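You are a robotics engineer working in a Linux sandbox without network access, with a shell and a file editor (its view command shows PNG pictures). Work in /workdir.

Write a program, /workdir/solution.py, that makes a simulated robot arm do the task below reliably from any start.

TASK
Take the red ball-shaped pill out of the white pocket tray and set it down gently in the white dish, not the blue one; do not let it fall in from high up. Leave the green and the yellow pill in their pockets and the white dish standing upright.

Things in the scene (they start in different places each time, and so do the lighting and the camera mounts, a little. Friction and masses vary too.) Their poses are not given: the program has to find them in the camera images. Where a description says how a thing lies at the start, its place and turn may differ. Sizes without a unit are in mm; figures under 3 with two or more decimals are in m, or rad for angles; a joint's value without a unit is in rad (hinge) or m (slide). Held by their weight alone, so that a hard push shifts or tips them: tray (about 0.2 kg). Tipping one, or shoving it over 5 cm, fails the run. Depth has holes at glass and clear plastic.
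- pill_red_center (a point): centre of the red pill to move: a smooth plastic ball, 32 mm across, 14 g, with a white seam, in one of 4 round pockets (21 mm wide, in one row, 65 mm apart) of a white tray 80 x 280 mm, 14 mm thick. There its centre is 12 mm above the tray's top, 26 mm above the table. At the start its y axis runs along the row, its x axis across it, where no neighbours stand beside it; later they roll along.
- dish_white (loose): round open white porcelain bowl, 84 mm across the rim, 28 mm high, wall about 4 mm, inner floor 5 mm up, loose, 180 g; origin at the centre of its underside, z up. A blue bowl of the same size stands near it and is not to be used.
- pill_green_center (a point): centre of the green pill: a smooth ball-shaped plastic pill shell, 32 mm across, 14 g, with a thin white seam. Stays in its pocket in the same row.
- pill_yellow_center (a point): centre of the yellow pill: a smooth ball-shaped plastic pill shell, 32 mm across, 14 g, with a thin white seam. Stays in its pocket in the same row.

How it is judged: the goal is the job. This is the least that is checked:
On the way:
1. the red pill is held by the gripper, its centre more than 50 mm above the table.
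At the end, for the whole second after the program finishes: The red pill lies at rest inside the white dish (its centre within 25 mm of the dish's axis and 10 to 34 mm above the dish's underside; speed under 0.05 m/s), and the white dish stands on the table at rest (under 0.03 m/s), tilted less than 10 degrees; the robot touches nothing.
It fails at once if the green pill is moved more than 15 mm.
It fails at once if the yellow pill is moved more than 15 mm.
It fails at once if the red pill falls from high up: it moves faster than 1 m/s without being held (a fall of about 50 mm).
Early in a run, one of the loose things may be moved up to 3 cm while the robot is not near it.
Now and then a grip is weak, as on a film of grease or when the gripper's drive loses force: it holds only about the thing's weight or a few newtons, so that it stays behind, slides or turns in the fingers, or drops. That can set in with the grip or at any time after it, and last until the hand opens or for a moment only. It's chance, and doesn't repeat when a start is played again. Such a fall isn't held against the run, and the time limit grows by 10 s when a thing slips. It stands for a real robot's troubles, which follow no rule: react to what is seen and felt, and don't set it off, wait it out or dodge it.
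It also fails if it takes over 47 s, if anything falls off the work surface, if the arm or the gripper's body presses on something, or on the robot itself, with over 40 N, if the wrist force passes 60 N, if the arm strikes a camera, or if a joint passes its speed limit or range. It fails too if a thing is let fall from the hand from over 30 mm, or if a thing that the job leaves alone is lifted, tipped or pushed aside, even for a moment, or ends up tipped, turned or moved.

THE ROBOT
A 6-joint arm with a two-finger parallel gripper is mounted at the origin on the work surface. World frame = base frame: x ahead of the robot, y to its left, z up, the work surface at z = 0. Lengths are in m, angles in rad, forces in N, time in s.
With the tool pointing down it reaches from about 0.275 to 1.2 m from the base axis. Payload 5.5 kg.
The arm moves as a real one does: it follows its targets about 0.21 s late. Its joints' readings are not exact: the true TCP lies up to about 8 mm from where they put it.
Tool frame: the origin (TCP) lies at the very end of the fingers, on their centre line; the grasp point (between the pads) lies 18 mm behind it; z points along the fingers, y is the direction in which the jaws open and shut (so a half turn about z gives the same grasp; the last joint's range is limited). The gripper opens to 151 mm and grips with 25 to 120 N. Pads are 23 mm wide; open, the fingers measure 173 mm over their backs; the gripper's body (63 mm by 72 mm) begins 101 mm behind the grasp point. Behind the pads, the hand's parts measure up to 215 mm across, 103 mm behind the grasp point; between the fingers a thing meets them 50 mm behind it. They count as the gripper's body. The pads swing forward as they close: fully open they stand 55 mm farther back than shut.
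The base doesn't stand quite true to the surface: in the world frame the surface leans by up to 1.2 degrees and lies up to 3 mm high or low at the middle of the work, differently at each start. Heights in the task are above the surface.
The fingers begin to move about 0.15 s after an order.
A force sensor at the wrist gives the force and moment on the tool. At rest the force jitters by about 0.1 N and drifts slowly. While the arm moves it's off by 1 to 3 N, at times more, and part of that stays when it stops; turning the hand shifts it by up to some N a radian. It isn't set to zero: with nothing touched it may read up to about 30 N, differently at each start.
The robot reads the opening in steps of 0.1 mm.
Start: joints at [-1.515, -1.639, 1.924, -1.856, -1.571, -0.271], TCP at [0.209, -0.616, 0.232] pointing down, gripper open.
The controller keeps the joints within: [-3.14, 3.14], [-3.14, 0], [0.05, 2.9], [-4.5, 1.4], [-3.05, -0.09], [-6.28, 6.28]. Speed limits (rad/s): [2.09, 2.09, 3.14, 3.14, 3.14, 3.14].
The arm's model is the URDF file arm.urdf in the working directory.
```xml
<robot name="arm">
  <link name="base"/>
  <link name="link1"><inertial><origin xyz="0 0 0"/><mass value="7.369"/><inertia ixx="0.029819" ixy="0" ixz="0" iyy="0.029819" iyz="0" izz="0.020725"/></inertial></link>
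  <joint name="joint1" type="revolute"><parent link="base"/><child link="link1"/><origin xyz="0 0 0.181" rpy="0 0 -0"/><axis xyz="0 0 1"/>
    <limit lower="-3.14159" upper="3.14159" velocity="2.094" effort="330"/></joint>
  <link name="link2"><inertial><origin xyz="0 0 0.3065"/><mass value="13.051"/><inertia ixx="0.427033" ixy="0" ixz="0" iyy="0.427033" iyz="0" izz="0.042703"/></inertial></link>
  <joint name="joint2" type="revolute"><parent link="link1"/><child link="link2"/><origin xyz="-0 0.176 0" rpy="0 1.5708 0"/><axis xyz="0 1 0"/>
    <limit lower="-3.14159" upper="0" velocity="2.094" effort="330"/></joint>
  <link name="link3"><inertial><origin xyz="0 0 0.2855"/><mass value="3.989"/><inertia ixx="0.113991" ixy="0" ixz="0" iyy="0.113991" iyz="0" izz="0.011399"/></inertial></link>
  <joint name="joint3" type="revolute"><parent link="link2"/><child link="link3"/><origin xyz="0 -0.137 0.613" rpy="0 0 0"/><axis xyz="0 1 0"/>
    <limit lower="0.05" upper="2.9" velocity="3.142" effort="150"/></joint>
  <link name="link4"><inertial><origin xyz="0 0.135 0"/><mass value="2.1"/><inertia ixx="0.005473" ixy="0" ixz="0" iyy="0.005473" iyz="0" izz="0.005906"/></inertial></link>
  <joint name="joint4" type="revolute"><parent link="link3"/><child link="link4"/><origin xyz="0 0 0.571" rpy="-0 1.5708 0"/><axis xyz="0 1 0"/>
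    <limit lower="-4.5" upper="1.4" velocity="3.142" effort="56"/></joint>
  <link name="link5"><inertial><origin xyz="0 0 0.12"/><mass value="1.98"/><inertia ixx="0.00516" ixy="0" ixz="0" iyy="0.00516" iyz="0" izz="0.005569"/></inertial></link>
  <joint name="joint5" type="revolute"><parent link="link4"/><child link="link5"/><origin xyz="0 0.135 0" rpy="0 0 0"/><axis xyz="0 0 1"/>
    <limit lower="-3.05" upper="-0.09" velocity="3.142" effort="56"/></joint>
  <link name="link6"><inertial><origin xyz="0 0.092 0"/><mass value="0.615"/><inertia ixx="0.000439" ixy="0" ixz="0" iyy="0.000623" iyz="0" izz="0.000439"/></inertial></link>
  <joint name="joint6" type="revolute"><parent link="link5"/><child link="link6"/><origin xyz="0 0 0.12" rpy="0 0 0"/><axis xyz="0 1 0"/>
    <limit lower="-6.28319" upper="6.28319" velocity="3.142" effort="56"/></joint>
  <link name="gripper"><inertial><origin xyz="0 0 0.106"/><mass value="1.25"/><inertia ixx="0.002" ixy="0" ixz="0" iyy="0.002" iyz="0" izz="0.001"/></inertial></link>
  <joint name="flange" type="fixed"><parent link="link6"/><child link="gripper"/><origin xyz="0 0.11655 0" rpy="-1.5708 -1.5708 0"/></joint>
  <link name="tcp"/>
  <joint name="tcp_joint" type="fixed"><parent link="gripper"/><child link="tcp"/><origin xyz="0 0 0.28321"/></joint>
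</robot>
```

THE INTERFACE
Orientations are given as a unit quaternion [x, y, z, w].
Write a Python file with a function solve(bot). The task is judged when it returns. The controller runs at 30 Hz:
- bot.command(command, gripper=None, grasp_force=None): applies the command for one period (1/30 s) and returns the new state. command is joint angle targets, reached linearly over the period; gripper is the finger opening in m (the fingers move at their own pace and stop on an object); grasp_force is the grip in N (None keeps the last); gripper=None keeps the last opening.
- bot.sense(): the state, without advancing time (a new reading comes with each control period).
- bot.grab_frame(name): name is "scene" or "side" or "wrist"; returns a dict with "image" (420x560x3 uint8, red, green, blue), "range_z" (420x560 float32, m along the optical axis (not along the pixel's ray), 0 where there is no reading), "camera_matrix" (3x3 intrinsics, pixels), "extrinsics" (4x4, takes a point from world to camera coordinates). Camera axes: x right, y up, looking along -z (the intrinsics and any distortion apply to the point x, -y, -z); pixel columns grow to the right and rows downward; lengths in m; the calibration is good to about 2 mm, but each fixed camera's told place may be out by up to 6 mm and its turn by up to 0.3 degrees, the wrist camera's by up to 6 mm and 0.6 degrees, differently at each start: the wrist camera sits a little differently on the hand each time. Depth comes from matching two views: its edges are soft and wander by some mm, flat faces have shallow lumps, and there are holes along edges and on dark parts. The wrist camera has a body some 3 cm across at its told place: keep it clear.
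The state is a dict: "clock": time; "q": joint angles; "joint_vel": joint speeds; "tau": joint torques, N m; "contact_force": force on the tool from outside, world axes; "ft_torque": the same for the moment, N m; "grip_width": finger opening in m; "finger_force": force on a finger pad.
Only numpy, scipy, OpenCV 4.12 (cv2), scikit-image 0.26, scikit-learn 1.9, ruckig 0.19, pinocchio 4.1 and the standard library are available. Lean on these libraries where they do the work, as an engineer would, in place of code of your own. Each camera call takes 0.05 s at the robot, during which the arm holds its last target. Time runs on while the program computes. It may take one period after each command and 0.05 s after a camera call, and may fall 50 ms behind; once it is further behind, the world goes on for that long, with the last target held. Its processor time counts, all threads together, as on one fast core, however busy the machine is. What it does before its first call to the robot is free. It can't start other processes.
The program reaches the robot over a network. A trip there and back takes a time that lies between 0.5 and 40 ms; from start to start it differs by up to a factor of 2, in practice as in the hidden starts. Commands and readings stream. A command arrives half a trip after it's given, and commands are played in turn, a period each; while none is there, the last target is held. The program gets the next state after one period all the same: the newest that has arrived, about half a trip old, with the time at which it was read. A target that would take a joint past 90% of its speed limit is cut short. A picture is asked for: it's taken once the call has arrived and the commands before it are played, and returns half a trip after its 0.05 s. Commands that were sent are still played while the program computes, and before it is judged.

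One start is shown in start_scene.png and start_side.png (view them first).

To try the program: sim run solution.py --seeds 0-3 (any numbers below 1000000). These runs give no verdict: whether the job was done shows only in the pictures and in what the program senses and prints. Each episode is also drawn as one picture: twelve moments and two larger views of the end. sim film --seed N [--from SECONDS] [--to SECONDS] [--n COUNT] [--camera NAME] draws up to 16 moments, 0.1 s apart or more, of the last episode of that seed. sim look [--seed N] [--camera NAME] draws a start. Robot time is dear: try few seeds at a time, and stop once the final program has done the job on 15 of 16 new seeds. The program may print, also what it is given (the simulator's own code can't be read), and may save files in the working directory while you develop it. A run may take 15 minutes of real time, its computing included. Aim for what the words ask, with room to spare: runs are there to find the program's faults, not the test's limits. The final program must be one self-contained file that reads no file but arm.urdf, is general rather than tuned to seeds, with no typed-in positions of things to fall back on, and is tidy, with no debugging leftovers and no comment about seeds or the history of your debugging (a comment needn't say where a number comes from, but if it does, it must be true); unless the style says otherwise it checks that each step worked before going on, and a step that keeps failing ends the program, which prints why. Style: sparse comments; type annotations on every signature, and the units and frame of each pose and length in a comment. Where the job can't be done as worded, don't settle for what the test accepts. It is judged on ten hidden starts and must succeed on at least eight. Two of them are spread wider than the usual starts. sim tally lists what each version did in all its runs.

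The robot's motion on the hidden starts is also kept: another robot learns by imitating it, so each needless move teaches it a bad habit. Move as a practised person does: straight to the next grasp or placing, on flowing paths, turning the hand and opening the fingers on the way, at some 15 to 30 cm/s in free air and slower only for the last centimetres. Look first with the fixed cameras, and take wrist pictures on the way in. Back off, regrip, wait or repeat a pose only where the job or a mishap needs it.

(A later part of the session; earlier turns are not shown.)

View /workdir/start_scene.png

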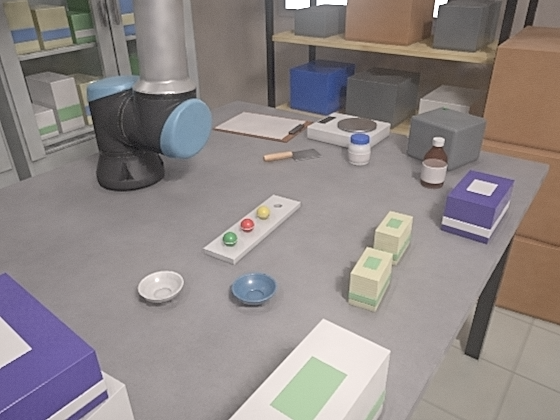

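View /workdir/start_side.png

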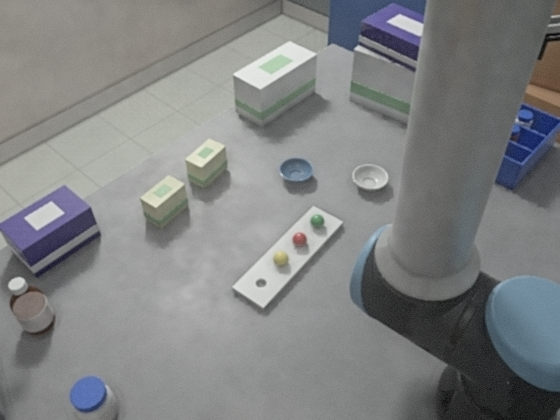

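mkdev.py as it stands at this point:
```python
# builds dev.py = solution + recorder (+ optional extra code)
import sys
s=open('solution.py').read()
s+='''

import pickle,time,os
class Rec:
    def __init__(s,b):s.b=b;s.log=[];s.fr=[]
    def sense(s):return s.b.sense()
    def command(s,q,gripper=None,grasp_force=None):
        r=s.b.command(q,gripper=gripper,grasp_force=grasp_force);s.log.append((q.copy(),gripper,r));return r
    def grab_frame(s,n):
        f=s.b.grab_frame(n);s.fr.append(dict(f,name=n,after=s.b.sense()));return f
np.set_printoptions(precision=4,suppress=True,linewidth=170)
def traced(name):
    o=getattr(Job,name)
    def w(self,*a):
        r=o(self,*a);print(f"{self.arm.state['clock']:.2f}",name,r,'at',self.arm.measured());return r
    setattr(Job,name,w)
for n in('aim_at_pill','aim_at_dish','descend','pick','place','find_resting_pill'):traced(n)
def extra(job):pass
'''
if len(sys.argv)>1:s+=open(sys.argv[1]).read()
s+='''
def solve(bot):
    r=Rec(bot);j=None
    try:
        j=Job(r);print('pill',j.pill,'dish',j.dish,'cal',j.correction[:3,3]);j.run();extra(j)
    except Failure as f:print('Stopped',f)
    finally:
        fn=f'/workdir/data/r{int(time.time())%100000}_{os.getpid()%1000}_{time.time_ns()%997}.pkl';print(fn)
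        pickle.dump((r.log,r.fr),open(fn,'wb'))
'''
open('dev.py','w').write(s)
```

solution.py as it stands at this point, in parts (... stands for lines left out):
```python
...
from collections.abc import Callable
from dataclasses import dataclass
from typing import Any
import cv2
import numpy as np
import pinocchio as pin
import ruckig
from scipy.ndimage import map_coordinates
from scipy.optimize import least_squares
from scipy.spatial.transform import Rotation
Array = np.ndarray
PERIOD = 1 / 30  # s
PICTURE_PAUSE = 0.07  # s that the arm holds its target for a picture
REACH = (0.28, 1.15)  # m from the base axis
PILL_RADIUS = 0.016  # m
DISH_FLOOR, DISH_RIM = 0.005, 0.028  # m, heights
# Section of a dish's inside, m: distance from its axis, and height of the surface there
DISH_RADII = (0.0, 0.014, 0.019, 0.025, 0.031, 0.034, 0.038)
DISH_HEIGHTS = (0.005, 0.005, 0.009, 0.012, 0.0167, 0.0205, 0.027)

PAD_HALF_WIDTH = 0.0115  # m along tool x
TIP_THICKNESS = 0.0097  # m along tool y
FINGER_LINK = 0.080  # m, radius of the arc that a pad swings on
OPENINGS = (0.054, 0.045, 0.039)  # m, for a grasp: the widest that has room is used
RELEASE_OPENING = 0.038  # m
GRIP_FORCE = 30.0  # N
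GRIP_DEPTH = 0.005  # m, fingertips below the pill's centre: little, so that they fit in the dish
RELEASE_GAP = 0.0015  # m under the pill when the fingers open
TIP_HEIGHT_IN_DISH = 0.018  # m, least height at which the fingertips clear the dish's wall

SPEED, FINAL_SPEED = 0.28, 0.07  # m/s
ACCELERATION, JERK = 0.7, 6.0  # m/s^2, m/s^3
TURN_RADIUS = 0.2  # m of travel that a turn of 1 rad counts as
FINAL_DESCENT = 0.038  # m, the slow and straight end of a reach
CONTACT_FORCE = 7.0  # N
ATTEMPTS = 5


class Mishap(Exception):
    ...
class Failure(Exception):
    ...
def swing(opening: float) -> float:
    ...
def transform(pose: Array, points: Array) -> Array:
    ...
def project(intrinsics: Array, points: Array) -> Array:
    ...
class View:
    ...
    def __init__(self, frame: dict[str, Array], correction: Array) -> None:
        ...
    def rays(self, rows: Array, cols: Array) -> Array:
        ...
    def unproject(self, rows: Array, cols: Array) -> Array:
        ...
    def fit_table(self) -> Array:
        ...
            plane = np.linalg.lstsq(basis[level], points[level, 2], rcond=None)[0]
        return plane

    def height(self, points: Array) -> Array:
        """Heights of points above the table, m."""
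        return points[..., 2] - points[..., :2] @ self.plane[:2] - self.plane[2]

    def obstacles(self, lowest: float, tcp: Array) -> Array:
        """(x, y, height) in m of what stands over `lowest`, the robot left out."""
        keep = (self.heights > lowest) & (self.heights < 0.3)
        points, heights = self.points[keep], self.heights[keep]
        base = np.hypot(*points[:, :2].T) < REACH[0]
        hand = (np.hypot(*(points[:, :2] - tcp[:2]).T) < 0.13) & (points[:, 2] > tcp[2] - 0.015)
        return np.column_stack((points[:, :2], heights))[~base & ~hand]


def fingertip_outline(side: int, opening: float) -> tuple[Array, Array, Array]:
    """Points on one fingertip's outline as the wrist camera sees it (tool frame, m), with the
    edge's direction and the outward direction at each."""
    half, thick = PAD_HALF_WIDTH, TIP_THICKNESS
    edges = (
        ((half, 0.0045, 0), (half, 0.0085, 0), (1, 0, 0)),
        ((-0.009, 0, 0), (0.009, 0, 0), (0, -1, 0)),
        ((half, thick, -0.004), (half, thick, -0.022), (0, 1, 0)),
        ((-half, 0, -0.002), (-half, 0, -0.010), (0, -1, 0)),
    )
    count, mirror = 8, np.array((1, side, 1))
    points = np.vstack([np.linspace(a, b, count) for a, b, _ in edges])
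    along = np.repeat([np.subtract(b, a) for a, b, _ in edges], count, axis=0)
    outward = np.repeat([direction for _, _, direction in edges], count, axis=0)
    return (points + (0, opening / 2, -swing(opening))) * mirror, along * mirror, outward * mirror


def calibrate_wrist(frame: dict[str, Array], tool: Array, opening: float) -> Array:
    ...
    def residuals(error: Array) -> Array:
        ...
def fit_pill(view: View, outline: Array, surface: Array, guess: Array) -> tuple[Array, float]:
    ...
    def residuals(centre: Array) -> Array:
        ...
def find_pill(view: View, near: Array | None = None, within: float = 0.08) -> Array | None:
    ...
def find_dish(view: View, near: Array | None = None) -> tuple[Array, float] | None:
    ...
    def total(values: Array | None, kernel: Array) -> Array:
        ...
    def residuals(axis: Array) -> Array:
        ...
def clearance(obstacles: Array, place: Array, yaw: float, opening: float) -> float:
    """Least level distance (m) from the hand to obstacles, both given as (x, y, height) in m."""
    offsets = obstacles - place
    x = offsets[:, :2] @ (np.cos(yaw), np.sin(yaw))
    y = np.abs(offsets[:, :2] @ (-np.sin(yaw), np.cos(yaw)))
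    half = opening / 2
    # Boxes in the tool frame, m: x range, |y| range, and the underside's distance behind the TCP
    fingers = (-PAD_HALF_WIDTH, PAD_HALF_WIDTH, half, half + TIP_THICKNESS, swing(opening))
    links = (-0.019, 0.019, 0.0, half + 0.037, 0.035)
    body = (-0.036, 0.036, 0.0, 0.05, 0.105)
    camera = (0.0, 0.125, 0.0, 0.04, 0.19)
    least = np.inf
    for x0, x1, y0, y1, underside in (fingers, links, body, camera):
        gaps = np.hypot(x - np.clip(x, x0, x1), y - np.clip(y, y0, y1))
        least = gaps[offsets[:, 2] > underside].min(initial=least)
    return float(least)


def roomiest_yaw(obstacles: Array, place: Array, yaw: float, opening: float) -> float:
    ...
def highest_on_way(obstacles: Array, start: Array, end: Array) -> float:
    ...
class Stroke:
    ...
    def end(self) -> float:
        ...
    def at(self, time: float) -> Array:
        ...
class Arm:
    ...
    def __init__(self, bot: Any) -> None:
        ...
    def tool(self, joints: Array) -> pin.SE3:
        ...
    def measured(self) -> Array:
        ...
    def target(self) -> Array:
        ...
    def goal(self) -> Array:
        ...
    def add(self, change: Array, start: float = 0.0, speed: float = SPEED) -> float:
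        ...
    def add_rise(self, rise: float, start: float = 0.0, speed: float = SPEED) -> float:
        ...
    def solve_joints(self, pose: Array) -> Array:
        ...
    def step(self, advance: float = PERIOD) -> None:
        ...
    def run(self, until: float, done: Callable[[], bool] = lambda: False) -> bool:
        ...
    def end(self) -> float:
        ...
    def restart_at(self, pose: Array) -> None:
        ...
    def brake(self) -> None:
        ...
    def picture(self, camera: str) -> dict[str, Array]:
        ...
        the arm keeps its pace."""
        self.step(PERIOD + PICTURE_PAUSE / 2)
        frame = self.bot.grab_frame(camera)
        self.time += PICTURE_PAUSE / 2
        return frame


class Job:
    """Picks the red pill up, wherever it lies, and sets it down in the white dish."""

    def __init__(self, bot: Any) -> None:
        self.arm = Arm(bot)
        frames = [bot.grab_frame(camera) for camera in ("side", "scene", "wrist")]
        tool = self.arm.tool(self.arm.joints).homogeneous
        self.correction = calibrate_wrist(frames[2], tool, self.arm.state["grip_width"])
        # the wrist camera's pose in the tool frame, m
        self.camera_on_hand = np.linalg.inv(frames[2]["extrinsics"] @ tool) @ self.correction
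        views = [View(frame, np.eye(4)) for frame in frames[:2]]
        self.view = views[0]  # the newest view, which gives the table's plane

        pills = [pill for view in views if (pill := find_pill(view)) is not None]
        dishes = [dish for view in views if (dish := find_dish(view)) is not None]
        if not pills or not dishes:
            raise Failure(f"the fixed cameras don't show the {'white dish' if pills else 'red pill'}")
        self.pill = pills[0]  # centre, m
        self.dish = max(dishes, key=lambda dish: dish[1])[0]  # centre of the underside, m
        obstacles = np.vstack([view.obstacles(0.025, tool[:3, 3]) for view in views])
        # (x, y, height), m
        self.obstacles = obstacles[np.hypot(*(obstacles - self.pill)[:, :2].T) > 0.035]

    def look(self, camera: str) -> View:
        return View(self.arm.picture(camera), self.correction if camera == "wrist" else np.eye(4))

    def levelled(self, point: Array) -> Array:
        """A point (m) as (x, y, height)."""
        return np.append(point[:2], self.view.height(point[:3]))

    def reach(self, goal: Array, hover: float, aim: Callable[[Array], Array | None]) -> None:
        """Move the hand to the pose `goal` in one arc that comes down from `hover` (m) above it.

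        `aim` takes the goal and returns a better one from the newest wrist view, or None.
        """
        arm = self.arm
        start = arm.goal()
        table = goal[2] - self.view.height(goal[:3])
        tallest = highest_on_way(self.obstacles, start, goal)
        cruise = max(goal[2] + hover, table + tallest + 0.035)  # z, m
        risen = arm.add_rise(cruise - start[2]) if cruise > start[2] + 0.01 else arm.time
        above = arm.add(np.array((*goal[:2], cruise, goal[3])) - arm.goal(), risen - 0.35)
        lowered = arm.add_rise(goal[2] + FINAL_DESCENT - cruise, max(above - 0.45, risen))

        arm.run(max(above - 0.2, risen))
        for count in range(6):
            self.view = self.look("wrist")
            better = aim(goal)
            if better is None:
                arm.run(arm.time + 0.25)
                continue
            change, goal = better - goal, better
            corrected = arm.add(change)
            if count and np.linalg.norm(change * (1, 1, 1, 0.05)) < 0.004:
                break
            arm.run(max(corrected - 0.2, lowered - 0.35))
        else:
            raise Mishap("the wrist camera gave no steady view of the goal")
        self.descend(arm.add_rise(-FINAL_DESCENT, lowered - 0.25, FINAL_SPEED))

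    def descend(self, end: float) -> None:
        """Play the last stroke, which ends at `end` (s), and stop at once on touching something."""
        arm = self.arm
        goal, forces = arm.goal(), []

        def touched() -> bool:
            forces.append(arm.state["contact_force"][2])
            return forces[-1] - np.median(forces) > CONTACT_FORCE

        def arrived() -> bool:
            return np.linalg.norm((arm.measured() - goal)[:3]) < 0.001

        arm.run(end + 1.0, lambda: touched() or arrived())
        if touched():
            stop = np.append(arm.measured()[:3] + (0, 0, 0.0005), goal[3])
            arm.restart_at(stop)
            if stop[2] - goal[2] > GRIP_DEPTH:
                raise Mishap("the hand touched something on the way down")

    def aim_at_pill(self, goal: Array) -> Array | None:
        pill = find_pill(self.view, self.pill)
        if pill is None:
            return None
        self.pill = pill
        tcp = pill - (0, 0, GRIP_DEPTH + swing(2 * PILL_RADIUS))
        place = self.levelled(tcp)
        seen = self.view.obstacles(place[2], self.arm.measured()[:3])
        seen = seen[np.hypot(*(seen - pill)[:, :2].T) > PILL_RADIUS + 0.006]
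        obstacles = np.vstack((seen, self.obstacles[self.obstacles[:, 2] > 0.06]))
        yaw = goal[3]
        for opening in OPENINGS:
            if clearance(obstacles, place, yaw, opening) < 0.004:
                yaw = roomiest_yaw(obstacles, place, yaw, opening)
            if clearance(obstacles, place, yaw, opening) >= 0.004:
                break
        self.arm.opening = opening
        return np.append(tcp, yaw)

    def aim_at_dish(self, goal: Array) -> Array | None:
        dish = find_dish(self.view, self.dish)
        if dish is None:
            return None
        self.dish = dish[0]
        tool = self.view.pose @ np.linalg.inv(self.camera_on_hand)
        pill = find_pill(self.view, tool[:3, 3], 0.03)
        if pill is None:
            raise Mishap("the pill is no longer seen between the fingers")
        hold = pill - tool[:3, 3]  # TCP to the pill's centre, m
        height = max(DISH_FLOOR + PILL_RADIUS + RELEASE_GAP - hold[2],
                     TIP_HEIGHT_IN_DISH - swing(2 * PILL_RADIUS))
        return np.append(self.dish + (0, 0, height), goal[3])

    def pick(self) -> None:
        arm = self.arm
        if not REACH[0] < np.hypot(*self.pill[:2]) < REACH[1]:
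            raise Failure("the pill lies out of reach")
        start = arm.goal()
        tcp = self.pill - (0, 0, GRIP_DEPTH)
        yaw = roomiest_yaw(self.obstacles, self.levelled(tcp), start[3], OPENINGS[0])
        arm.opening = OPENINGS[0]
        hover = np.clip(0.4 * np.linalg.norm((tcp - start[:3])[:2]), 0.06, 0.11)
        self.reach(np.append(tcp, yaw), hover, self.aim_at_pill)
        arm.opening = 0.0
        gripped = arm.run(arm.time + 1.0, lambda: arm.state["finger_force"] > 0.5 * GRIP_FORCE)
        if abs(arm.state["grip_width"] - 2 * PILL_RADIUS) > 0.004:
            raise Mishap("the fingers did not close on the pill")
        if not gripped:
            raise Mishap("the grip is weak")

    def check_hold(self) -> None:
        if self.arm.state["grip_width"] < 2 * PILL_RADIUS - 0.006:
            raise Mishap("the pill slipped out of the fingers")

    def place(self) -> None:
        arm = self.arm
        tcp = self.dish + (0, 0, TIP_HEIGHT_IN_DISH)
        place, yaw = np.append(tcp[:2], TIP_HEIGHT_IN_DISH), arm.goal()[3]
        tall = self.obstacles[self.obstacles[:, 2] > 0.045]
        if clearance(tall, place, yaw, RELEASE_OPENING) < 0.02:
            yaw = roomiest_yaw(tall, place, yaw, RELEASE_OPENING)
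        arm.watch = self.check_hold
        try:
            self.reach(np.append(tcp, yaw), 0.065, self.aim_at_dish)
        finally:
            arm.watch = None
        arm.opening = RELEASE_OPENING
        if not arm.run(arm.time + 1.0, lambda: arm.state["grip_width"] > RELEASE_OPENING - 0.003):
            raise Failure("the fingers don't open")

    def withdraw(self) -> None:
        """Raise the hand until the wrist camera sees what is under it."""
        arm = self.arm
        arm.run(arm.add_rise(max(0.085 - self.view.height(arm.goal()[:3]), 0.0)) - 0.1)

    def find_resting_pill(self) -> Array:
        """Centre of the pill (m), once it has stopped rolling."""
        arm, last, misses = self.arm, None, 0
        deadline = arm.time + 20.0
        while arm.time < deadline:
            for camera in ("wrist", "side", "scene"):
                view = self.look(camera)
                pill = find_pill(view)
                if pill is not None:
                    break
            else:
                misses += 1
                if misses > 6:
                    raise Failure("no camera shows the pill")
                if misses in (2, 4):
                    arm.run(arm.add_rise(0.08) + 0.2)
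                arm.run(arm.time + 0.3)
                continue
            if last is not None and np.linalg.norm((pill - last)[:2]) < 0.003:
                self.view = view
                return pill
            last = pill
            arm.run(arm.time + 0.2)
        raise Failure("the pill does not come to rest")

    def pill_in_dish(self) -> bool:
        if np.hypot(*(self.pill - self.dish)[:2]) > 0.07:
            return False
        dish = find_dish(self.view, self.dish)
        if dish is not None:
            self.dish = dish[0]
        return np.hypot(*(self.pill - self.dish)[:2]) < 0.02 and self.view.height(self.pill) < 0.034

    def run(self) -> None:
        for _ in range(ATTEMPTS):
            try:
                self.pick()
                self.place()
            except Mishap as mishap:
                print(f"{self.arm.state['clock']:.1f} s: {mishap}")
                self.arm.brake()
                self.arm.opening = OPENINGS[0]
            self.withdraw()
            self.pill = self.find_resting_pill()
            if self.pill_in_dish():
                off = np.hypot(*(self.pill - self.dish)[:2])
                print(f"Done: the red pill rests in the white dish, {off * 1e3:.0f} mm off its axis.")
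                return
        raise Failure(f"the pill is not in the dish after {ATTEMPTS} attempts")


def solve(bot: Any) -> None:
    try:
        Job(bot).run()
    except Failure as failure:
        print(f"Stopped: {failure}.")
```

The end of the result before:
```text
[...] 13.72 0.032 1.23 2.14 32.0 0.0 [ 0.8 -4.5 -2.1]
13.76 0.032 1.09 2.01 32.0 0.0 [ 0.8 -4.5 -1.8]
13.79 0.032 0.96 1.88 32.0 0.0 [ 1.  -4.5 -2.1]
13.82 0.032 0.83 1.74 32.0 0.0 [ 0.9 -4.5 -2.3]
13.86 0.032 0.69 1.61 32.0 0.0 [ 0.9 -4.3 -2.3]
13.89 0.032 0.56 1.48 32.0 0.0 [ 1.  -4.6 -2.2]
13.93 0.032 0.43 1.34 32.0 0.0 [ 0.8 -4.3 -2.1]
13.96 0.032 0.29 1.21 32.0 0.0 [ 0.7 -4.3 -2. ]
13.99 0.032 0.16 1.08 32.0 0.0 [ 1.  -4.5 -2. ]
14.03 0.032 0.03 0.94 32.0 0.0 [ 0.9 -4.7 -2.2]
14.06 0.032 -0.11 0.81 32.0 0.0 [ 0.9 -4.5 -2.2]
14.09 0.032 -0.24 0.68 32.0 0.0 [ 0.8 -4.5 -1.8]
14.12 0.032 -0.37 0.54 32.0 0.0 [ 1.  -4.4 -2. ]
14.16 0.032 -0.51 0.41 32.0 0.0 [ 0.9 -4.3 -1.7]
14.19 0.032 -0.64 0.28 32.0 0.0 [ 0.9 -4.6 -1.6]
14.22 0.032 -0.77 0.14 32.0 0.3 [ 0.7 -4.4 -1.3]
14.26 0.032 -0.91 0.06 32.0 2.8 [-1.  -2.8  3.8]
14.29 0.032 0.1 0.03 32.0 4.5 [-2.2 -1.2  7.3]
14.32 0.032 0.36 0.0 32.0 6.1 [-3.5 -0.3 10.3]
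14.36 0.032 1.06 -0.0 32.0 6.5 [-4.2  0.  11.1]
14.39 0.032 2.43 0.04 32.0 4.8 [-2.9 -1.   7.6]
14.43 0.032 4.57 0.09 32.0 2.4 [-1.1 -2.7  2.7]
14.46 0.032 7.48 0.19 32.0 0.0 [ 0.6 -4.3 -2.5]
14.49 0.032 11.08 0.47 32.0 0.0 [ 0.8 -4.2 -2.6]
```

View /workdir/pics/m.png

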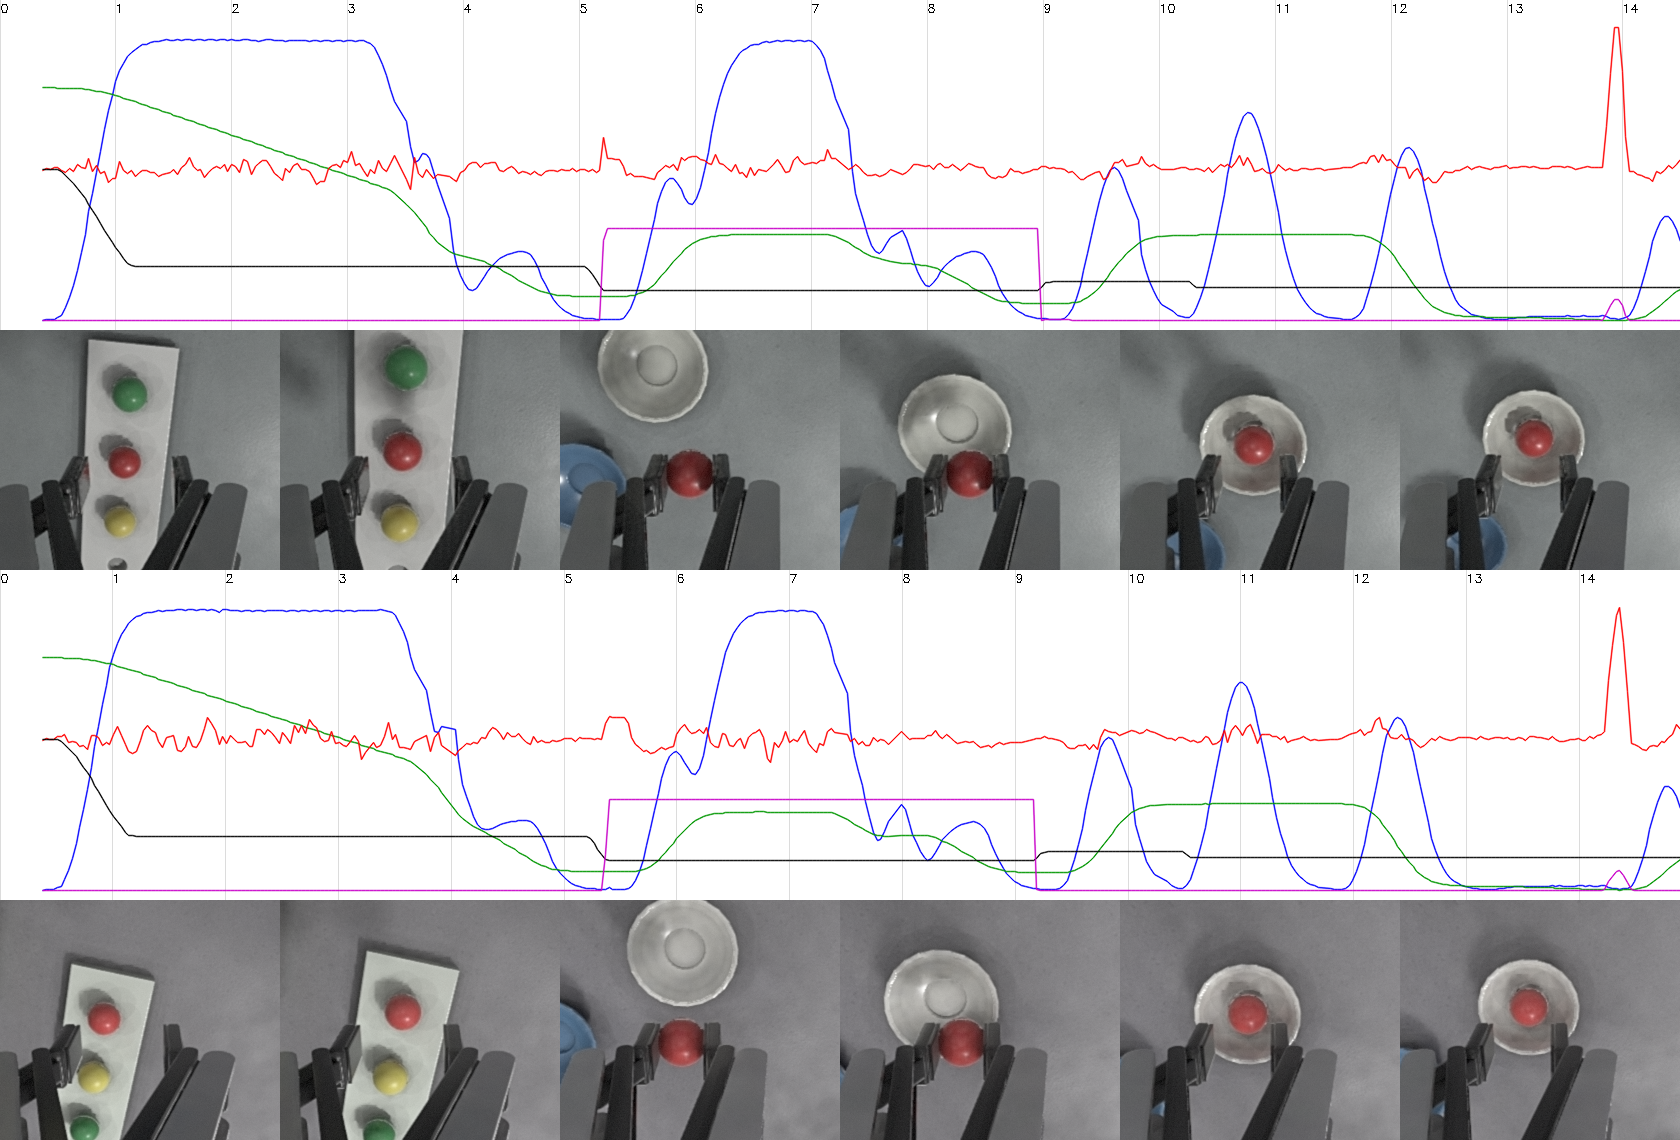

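```bash
cd /workdir; python - <<'E'
s=open('solution.py').read()
def rep(a,b):
    global s
    assert s.count(a)==1,a
    s=s.replace(a,b)
rep('''OPENINGS = (0.054, 0.045, 0.039)  # m, for a grasp: the widest that has room is used
RELEASE_OPENING = 0.038  # m
GRIP_FORCE = 30.0  # N
GRIP_DEPTH = 0.005  # m, fingertips below the pill's centre: little, so that they fit in the dish
RELEASE_GAP = 0.0015  # m under the pill when the fingers open
TIP_HEIGHT_IN_DISH = 0.018  # m, least height at which the fingertips clear the dish's wall

SPEED, FINAL_SPEED = 0.28, 0.07  # m/s
''','''# Opening, and depth of the fingertips below the pill's centre, m. The first grasp that has room is
# used; all are shallow so that the fingertips fit in the dish.
GRASPS = ((0.054, 0.006), (0.045, 0.006), (0.039, 0.004))
SHUT_OPENING, RELEASE_OPENING = 0.020, 0.038  # m
GRIP_FORCE = 30.0  # N
RELEASE_GAP = 0.0015  # m under the pill when the fingers open
TIP_HEIGHT_IN_DISH = 0.0165  # m, least height at which the fingertips clear the dish's wall

SPEED, CARRY_SPEED, FINAL_SPEED, CREEP_SPEED = 0.28, 0.22, 0.07, 0.008  # m/s
''')
rep('''FINGER_LINK = ''','''TIP_OVERHANG = 0.002  # m by which a fingertip reaches past the outline that the wrist camera sees
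FINGER_LINK = ''')
rep('''    return (points + (0, opening / 2, -swing(opening))) * mirror, along * mirror, outward * mirror
''','''    points += (0, opening / 2, -swing(opening) - TIP_OVERHANG)
    return points * mirror, along * mirror, outward * mirror
''')
i=s.index('    def obstacles(');j=s.index('def fingertip_outline')
s=s[:i]+'''    def obstacles(self, lowest: float, tool: Array, opening: float) -> Array:
        """(x, y, height) in m of all that stands higher than `lowest` (m), less the robot, whose
        tool has this pose in the world frame (4x4, m) and this opening (m)."""
        keep = (self.heights > lowest) & (self.heights < 0.3)
        points, heights = self.points[keep], self.heights[keep]
        x, y, z = transform(np.linalg.inv(tool), points).T
        hand = (np.abs(x) < 0.04) & (np.abs(y) < opening / 2 + 0.045) & (z < 0.02)
        base = np.hypot(*points[:, :2].T) < REACH[0]
        return np.column_stack((points[:, :2], heights))[~hand & ~base]


'''+s[j:]
rep('''    """Least level distance (m) from the hand to obstacles, both given as (x, y, height) in m."""''',
'''    """Level distance (m) from the hand to the nearest obstacles, a few stray points aside.

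    The obstacles and the TCP's `place` are (x, y, height) in m.
    """''')
rep('''    least = np.inf
''','''    gaps = np.full(len(obstacles), np.inf)
''')
rep('''        gaps = np.hypot(x - np.clip(x, x0, x1), y - np.clip(y, y0, y1))
        least = gaps[offsets[:, 2] > underside].min(initial=least)
    return float(least)
''','''        gap = np.hypot(x - np.clip(x, x0, x1), y - np.clip(y, y0, y1))
        gaps = np.minimum(gaps, np.where(offsets[:, 2] > underside, gap, np.inf))
    return float(np.partition(gaps, 3)[3]) if len(gaps) > 3 else np.inf
''')
i=s.index('class Job:');j=s.index('def solve(')
s=s[:i]+'''class Job:
    """Picks the red pill up, wherever it lies, and sets it down in the white dish."""

    def __init__(self, bot: Any) -> None:
        self.arm = Arm(bot)
        frames = [bot.grab_frame(camera) for camera in ("side", "scene", "wrist")]
        tool, opening = self.arm.tool(self.arm.joints).homogeneous, self.arm.state["grip_width"]
        self.correction = calibrate_wrist(frames[2], tool, opening)
        # Takes a point from the tool frame to the wrist camera's true frame, m
        self.tool_to_camera = np.linalg.inv(self.correction) @ frames[2]["extrinsics"] @ tool
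        views = [View(frame, np.eye(4)) for frame in frames[:2]]
        self.view = views[0]  # the newest view, which gives the table's plane

        pills = [pill for view in views if (pill := find_pill(view)) is not None]
        dishes = [dish for view in views if (dish := find_dish(view)) is not None]
        if not pills or not dishes:
            raise Failure(f"no fixed camera shows the {'white dish' if pills else 'red pill'}")
        self.pill = pills[0]  # centre, m
        self.dish = max(dishes, key=lambda dish: dish[1])[0]  # centre of the underside, m
        obstacles = np.vstack([view.obstacles(0.025, tool, opening) for view in views])
        apart = np.hypot(*(obstacles - self.pill)[:, :2].T) > 0.035
        self.obstacles = obstacles[apart]  # (x, y, height), m
        self.cramped = False  # whether the fingertips may graze something at the goal

    def look(self, camera: str) -> View:
        return View(self.arm.picture(camera), self.correction if camera == "wrist" else np.eye(4))

    def levelled(self, point: Array) -> Array:
        """A point (m) as (x, y, height)."""
        return np.append(point[:2], self.view.height(point))

    def obstacles_near(self, point: Array, lowest: float) -> Array:
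        """(x, y, height) in m of what the newest wrist view shows around a point (m) above a
        height (m), and of the tall things that the fixed cameras saw there."""
        tool = self.view.pose @ self.tool_to_camera
        seen = self.view.obstacles(lowest, tool, self.arm.state["grip_width"])
        obstacles = np.vstack((seen, self.obstacles[self.obstacles[:, 2] > 0.06]))
        return obstacles[np.hypot(*(obstacles - point)[:, :2].T) < 0.17]

    def reach(
        self, goal: Array, hover: float, speed: float, aim: Callable[[Array], Array | None]
    ) -> None:
        """Move the hand to the pose `goal` in one arc that comes down from `hover` (m) above it.

        `aim` takes the goal and returns a better one from the newest wrist view, or None.
        """
        arm = self.arm
        start = arm.goal()
        table = goal[2] - self.view.height(goal[:3])  # z, m
        cruise = max(goal[2] + hover, table + highest_on_way(self.obstacles, start, goal) + 0.03)
        risen = arm.add_rise(cruise - start[2]) if cruise > start[2] + 0.01 else arm.time
        above = arm.add(np.array((*goal[:2], cruise, goal[3])) - arm.goal(), risen - 0.35, speed)
        lowered = arm.add_rise(goal[2] + FINAL_DESCENT - cruise, max(above - 0.35, risen))

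        arm.run(max(lowered - 0.68, risen))
        sightings = 0
        for _ in range(8):
            self.view = self.look("wrist")
            better = aim(goal)
            if better is None:
                arm.run(arm.time + 0.12)
                continue
            change, goal, sightings = better - goal, better, sightings + 1
            corrected = arm.add(change)
            if sightings > 1 and np.linalg.norm(change * (1, 1, 1, 0.05)) < 0.004:
                self.descend(lowered - 0.28)
                return
            arm.run(max(corrected, lowered) - 0.4)
        raise Mishap("the wrist camera gave no steady view of the goal")

    def descend(self, start: float) -> None:
        """Go down the last stretch from `start` (s) on, and stop on touching something."""
        arm, forces = self.arm, []
        creep = 0.006 if self.cramped else 0.0  # m
        end = arm.add_rise(creep - FINAL_DESCENT, start, FINAL_SPEED)
        if creep:
            end = arm.add_rise(-creep, end, CREEP_SPEED)
        goal = arm.goal()

        def touched() -> bool:
            forces.append(arm.state["contact_force"][2])
            return forces[-1] - np.median(forces) > CONTACT_FORCE

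        def arrived() -> bool:
            return np.linalg.norm((arm.measured() - goal)[:3]) < 0.0015

        if not arm.run(end + 1.0, lambda: touched() or arrived()):
            raise Mishap("the hand did not arrive")
        if touched():
            stop = np.append(arm.measured()[:3] + (0, 0, 0.0005), goal[3])
            arm.restart_at(stop)
            if stop[2] - goal[2] > 0.004:
                raise Mishap("the hand touched something on the way down")

    def aim_at_pill(self, goal: Array) -> Array | None:
        """The hand pose for the grasp; also sets the opening for it."""
        pill = find_pill(self.view, self.pill)
        if pill is None:
            return None
        self.pill, yaw = pill, goal[3]
        obstacles = self.obstacles_near(pill, self.view.height(pill) - 0.007)
        obstacles = obstacles[np.hypot(*(obstacles - pill)[:, :2].T) > PILL_RADIUS + 0.005]
        for opening, depth in GRASPS:
            tcp = pill - (0, 0, depth + swing(2 * PILL_RADIUS))
            place = self.levelled(tcp)
            if clearance(obstacles, place, yaw, opening) < 0.004:
                other = roomiest_yaw(obstacles, place, yaw, opening)
                yaw = other if clearance(obstacles, place, other, opening) > 0.001 else yaw
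            self.cramped = clearance(obstacles, place, yaw, opening) < 0.004
            if not self.cramped:
                break
        self.arm.opening = opening
        return np.append(tcp, yaw)

    def aim_at_dish(self, goal: Array) -> Array | None:
        """The hand pose for the release, from the dish and from how the pill sits in the hand."""
        dish = find_dish(self.view, self.dish)
        held_at = (self.view.pose @ self.tool_to_camera)[:3, 3]
        pill = find_pill(self.view, held_at, 0.03)
        if dish is None or pill is None:
            return None
        self.dish = dish[0]
        for_pill = DISH_FLOOR + PILL_RADIUS + RELEASE_GAP - (pill - held_at)[2]
        for_fingers = TIP_HEIGHT_IN_DISH - swing(2 * PILL_RADIUS)
        tcp = self.dish + (0, 0, max(for_pill, for_fingers))
        obstacles, place, yaw = self.obstacles_near(tcp, 0.045), self.levelled(tcp), goal[3]
        if clearance(obstacles, place, yaw, RELEASE_OPENING) < 0.006:
            yaw = roomiest_yaw(obstacles, place, yaw, RELEASE_OPENING)
        return np.append(tcp, yaw)

    def holding(self) -> bool:
        width = self.arm.state["grip_width"]
        return self.arm.opening == SHUT_OPENING and abs(width - 2 * PILL_RADIUS) < 0.007

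    def check_hold(self) -> None:
        if not self.holding():
            raise Mishap("the pill slipped out of the fingers")

    def open_fingers(self, opening: float) -> None:
        """Open to `opening` (m), and wait until the fingers are nearly there."""
        arm = self.arm
        arm.opening = opening
        if not arm.run(arm.time + 1.5, lambda: arm.state["grip_width"] > opening - 0.003):
            raise Failure("the fingers do not open")

    def pick(self) -> None:
        arm = self.arm
        if not REACH[0] < np.hypot(*self.pill[:2]) < REACH[1]:
            raise Failure("the pill lies out of reach")
        start = arm.goal()
        arm.opening, depth = GRASPS[0]
        tcp = self.pill - (0, 0, depth)
        yaw = roomiest_yaw(self.obstacles, self.levelled(tcp), start[3], arm.opening)
        hover = np.clip(0.4 * np.hypot(*(tcp - start[:3])[:2]), 0.065, 0.11)
        self.reach(np.append(tcp, yaw), hover, SPEED, self.aim_at_pill)

        def firm() -> bool:
            return arm.state["finger_force"] > 0.6 * GRIP_FORCE

        for _ in range(3):
            arm.opening = SHUT_OPENING
            arm.run(arm.time + 0.7, firm)
            closed_on_pill = self.holding()
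            if closed_on_pill and firm():
                return
            self.open_fingers(GRASPS[-1][0])
            if not closed_on_pill:
                raise Mishap("the fingers did not close on the pill")
            print(f"{arm.state['clock']:.1f} s: the grip is weak")
        raise Mishap("the grip stays weak")

    def place(self) -> None:
        arm = self.arm
        tcp = self.dish + (0, 0, TIP_HEIGHT_IN_DISH)
        place, yaw = np.append(tcp[:2], TIP_HEIGHT_IN_DISH), arm.goal()[3]
        tall = self.obstacles[self.obstacles[:, 2] > 0.05]
        if clearance(tall, place, yaw, RELEASE_OPENING) < 0.02:
            yaw = roomiest_yaw(tall, place, yaw, RELEASE_OPENING)
        self.cramped = False
        arm.watch = self.check_hold
        try:
            self.reach(np.append(tcp, yaw), 0.065, CARRY_SPEED, self.aim_at_dish)
        finally:
            arm.watch = None
        self.open_fingers(RELEASE_OPENING)

    def withdraw(self) -> None:
        """Raise the hand until the wrist camera sees what is under it."""
        rise = 0.085 - self.view.height(self.arm.goal()[:3])
        if rise > 0.015:
            self.arm.run(self.arm.add_rise(rise) - 0.1)

    def find_resting_pill(self) -> Array:
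        """Centre of the pill (m), once it has stopped rolling."""
        arm, last, misses = self.arm, None, 0
        deadline = arm.time + 25.0
        while arm.time < deadline:
            for camera in ("wrist", "side", "scene"):
                view = self.look(camera)
                pill = find_pill(view)
                if pill is not None:
                    break
            if pill is None:
                misses += 1
                if misses > 6:
                    raise Failure("no camera shows the pill")
                if misses in (2, 4):
                    arm.run(arm.add_rise(0.08))
            elif last is not None and np.hypot(*(pill - last)[:2]) < 0.002:
                self.view = view
                return pill
            last = pill
            arm.run(arm.time + 0.2)
        raise Failure("the pill does not come to rest")

    def pill_in_dish(self) -> bool:
        if np.hypot(*(self.pill - self.dish)[:2]) > 0.07:
            return False
        dish = find_dish(self.view, self.dish)
        if dish is not None:
            self.dish = dish[0]
        return np.hypot(*(self.pill - self.dish)[:2]) < 0.02 and self.view.height(self.pill) < 0.034

    def run(self) -> None:
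        for _ in range(ATTEMPTS):
            try:
                if not self.holding():
                    self.pick()
                self.place()
            except Mishap as mishap:
                print(f"{self.arm.state['clock']:.1f} s: {mishap}")
                self.arm.brake()
            self.withdraw()
            if self.holding():
                continue
            if self.arm.opening == SHUT_OPENING:
                self.arm.opening = GRASPS[0][0]
            self.pill = self.find_resting_pill()
            if self.pill_in_dish():
                off = np.hypot(*(self.pill - self.dish)[:2])
                print(f"Done: the red pill rests in the white dish, {off * 1e3:.0f} mm off its axis.")
                return
        raise Failure(f"the pill is not in the dish after {ATTEMPTS} attempts")


'''+s[j:]
open('solution.py','w').write(s)
m=open('mkdev.py').read()
m=m.replace("def extra(job):pass","""_cl=clearance
def clearance(*a):
    r=_cl(*a)
    import sys
    if sys._getframe(1).f_code.co_name in('aim_at_pill','aim_at_dish','place'):print('   clr %.3f'%r,end='')
    return r
def extra(job):pass""")
open('mkdev.py','w').write(m)
E
python mkdev.py; sim run dev.py --seeds 2-5
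```

```text
seed 2: ran (10.62 s, 0.14 s of it while the program computed)
  peaks (forces smoothed over 0.04 s; joint_speed as a share of its limit): {'wrist_N': 3.21, 'joint_speed': 0.28}
  printed:
    pill [0.6196 0.0945 0.0266] dish [ 0.6212 -0.1282 -0.0034] cal [-0.0009  0.0034  0.0022]
       clr 0.040   clr 0.0403.62 aim_at_pill [ 0.6182  0.0841  0.0235 -1.4185] at [ 0.5946  0.0493  0.1372 -1.4075]
       clr 0.041   clr 0.0413.89 aim_at_pill [ 0.6184  0.0838  0.0241 -1.4185] at [ 0.6157  0.0865  0.1219 -1.4163]
    4.97 descend None at [ 0.6183  0.0838  0.0252 -1.4185]
    5.33 pick None at [ 0.6185  0.0837  0.0242 -1.4185]
       clr 0.101   clr 0.0736.60 aim_at_dish [ 0.6451 -0.1296  0.0188 -1.4185] at [ 0.6204 -0.0236  0.078  -1.4185]
       clr 0.0746.92 aim_at_dish [ 0.6445 -0.1303  0.0187 -1.4185] at [ 0.6218 -0.0892  0.078  -1.4186]
    7.99 descend None at [ 0.6444 -0.1302  0.0198 -1.4185]
    8.22 place None at [ 0.6444 -0.1303  0.0188 -1.4185]
    9.24 find_resting_pill [ 0.6444 -0.1301  0.0236] at [ 0.6446 -0.1304  0.087  -1.4185]
    Done: the red pill rests in the white dish, 0 mm off its axis.
    /workdir/data/r14425_906_213.pkl
seed 3: ran (11.32 s, 0.14 s of it while the program computed)
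  peaks (forces smoothed over 0.04 s; joint_speed as a share of its limit): {'wrist_N': 2.37, 'joint_speed': 0.3}
  printed:
    pill [0.5836 0.1502 0.0255] dish [ 0.5504 -0.2229 -0.0023] cal [ 0.0006 -0.0003 -0.0024]
       clr 0.047   clr 0.0473.70 aim_at_pill [ 0.5836  0.153   0.0217 -1.4185] at [ 0.5612  0.1019  0.1363 -1.4076]
       clr 0.048   clr 0.0483.98 aim_at_pill [ 0.5843  0.1553  0.0221 -1.4185] at [ 0.5802  0.1418  0.1216 -1.4163]
    5.04 descend None at [ 0.5842  0.1553  0.0234 -1.4185]
    5.38 pick None at [ 0.5843  0.1553  0.0222 -1.4185]
       clr 0.174   clr inf7.44 aim_at_dish [ 0.5745 -0.2331  0.0161 -1.4185] at [ 0.5598 -0.1252  0.0793 -1.4185]
       clr inf7.71 aim_at_dish [ 0.5739 -0.2333  0.0161 -1.4185] at [ 0.5549 -0.1825  0.0792 -1.4186]
    8.74 descend None at [ 0.5738 -0.2332  0.0175 -1.4185]
    8.94 place None at [ 0.5739 -0.2333  0.0163 -1.4185]
    9.94 find_resting_pill [ 0.5747 -0.2345  0.0221] at [ 0.574  -0.2334  0.0847 -1.4185]
    Done: the red pill rests in the white dish, 1 mm off its axis.
    /workdir/data/r14426_908_468.pkl
seed 4: ran (11.48 s, 0.13 s of it while the program computed)
  peaks (forces smoothed over 0.04 s; joint_speed as a share of its limit): {'wrist_N': 2.35, 'joint_speed': 0.29}
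  printed:
    pill [0.5691 0.0938 0.0164] dish [ 0.4706 -0.2893  0.0063] cal [ 0.0009 -0.0029  0.0042]
       clr 0.034   clr 0.0343.52 aim_at_pill [ 0.5755  0.0906  0.0245 -1.5931] at [ 0.5449  0.0437  0.1285 -1.5687]
       clr 0.032   clr 0.0323.84 aim_at_pill [ 0.5762  0.0915  0.0241 -1.5931] at [ 0.5665  0.087   0.1103 -1.5895]
    4.92 descend None at [ 0.5762  0.0915  0.0253 -1.5931]
    5.29 pick None at [ 0.5763  0.0914  0.0242 -1.5931]
       clr 0.140   clr inf7.46 aim_at_dish [ 0.4984 -0.3072  0.0238 -1.5931] at [ 0.4981 -0.1929  0.0878 -1.5931]
       clr inf7.77 aim_at_dish [ 0.4978 -0.3072  0.0238 -1.5931] at [ 0.4812 -0.2554  0.0875 -1.5931]
    8.84 descend None at [ 0.4977 -0.3071  0.0249 -1.5931]
    9.07 place None at [ 0.4977 -0.3072  0.0239 -1.5931]
    10.09 find_resting_pill [ 0.4977 -0.3077  0.0289] at [ 0.4979 -0.3073  0.0923 -1.593 ]
    Done: the red pill rests in the white dish, 1 mm off its axis.
    /workdir/data/r14426_910_850.pkl
seed 5: ran (11.01 s, 0.13 s of it while the program computed)
  peaks (forces smoothed over 0.04 s; joint_speed as a share of its limit): {'wrist_N': 1.53, 'joint_speed': 0.28}
  printed:
    pill [0.6044 0.1037 0.0238] dish [ 0.5519 -0.2316 -0.0028] cal [-0.0009 -0.0054  0.0017]
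       clr 0.042   clr 0.0423.59 aim_at_pill [ 0.6124  0.0994  0.0246 -1.4185] at [ 0.581   0.059   0.1345 -1.4077]
       clr 0.043   clr 0.0433.87 aim_at_pill [ 0.6125  0.1002  0.0248 -1.4185] at [ 0.6012  0.096   0.1187 -1.4164]
    4.90 descend None at [ 0.6124  0.1002  0.0262 -1.4185]
    5.23 pick None at [ 0.6124  0.1002  0.0248 -1.4185]
       clr 0.164   clr inf7.07 aim_at_dish [ 0.5283 -0.2199  0.0171 -1.4185] at [ 0.5711 -0.1298  0.0787 -1.4185]
       clr inf7.37 aim_at_dish [ 0.528  -0.2206  0.0166 -1.4185] at [ 0.5589 -0.1931  0.0787 -1.4186]
    8.40 descend None at [ 0.5279 -0.2205  0.018  -1.4185]
    8.63 place None at [ 0.528  -0.2205  0.0168 -1.4185]
    9.63 find_resting_pill [ 0.5276 -0.2202  0.0222] at [ 0.5281 -0.2207  0.0848 -1.4185]
    Done: the red pill rests in the white dish, 1 mm off its axis.
    /workdir/data/r14426_918_662.pkl
seed 2 drawn, picture: /workdir/pics/film_11_2.png
seed 3 drawn, picture: /workdir/pics/film_11_3.png
seed 4 drawn, picture: /workdir/pics/film_11_4.png
seed 5 drawn, picture: /workdir/pics/film_11_5.png
4 run
```

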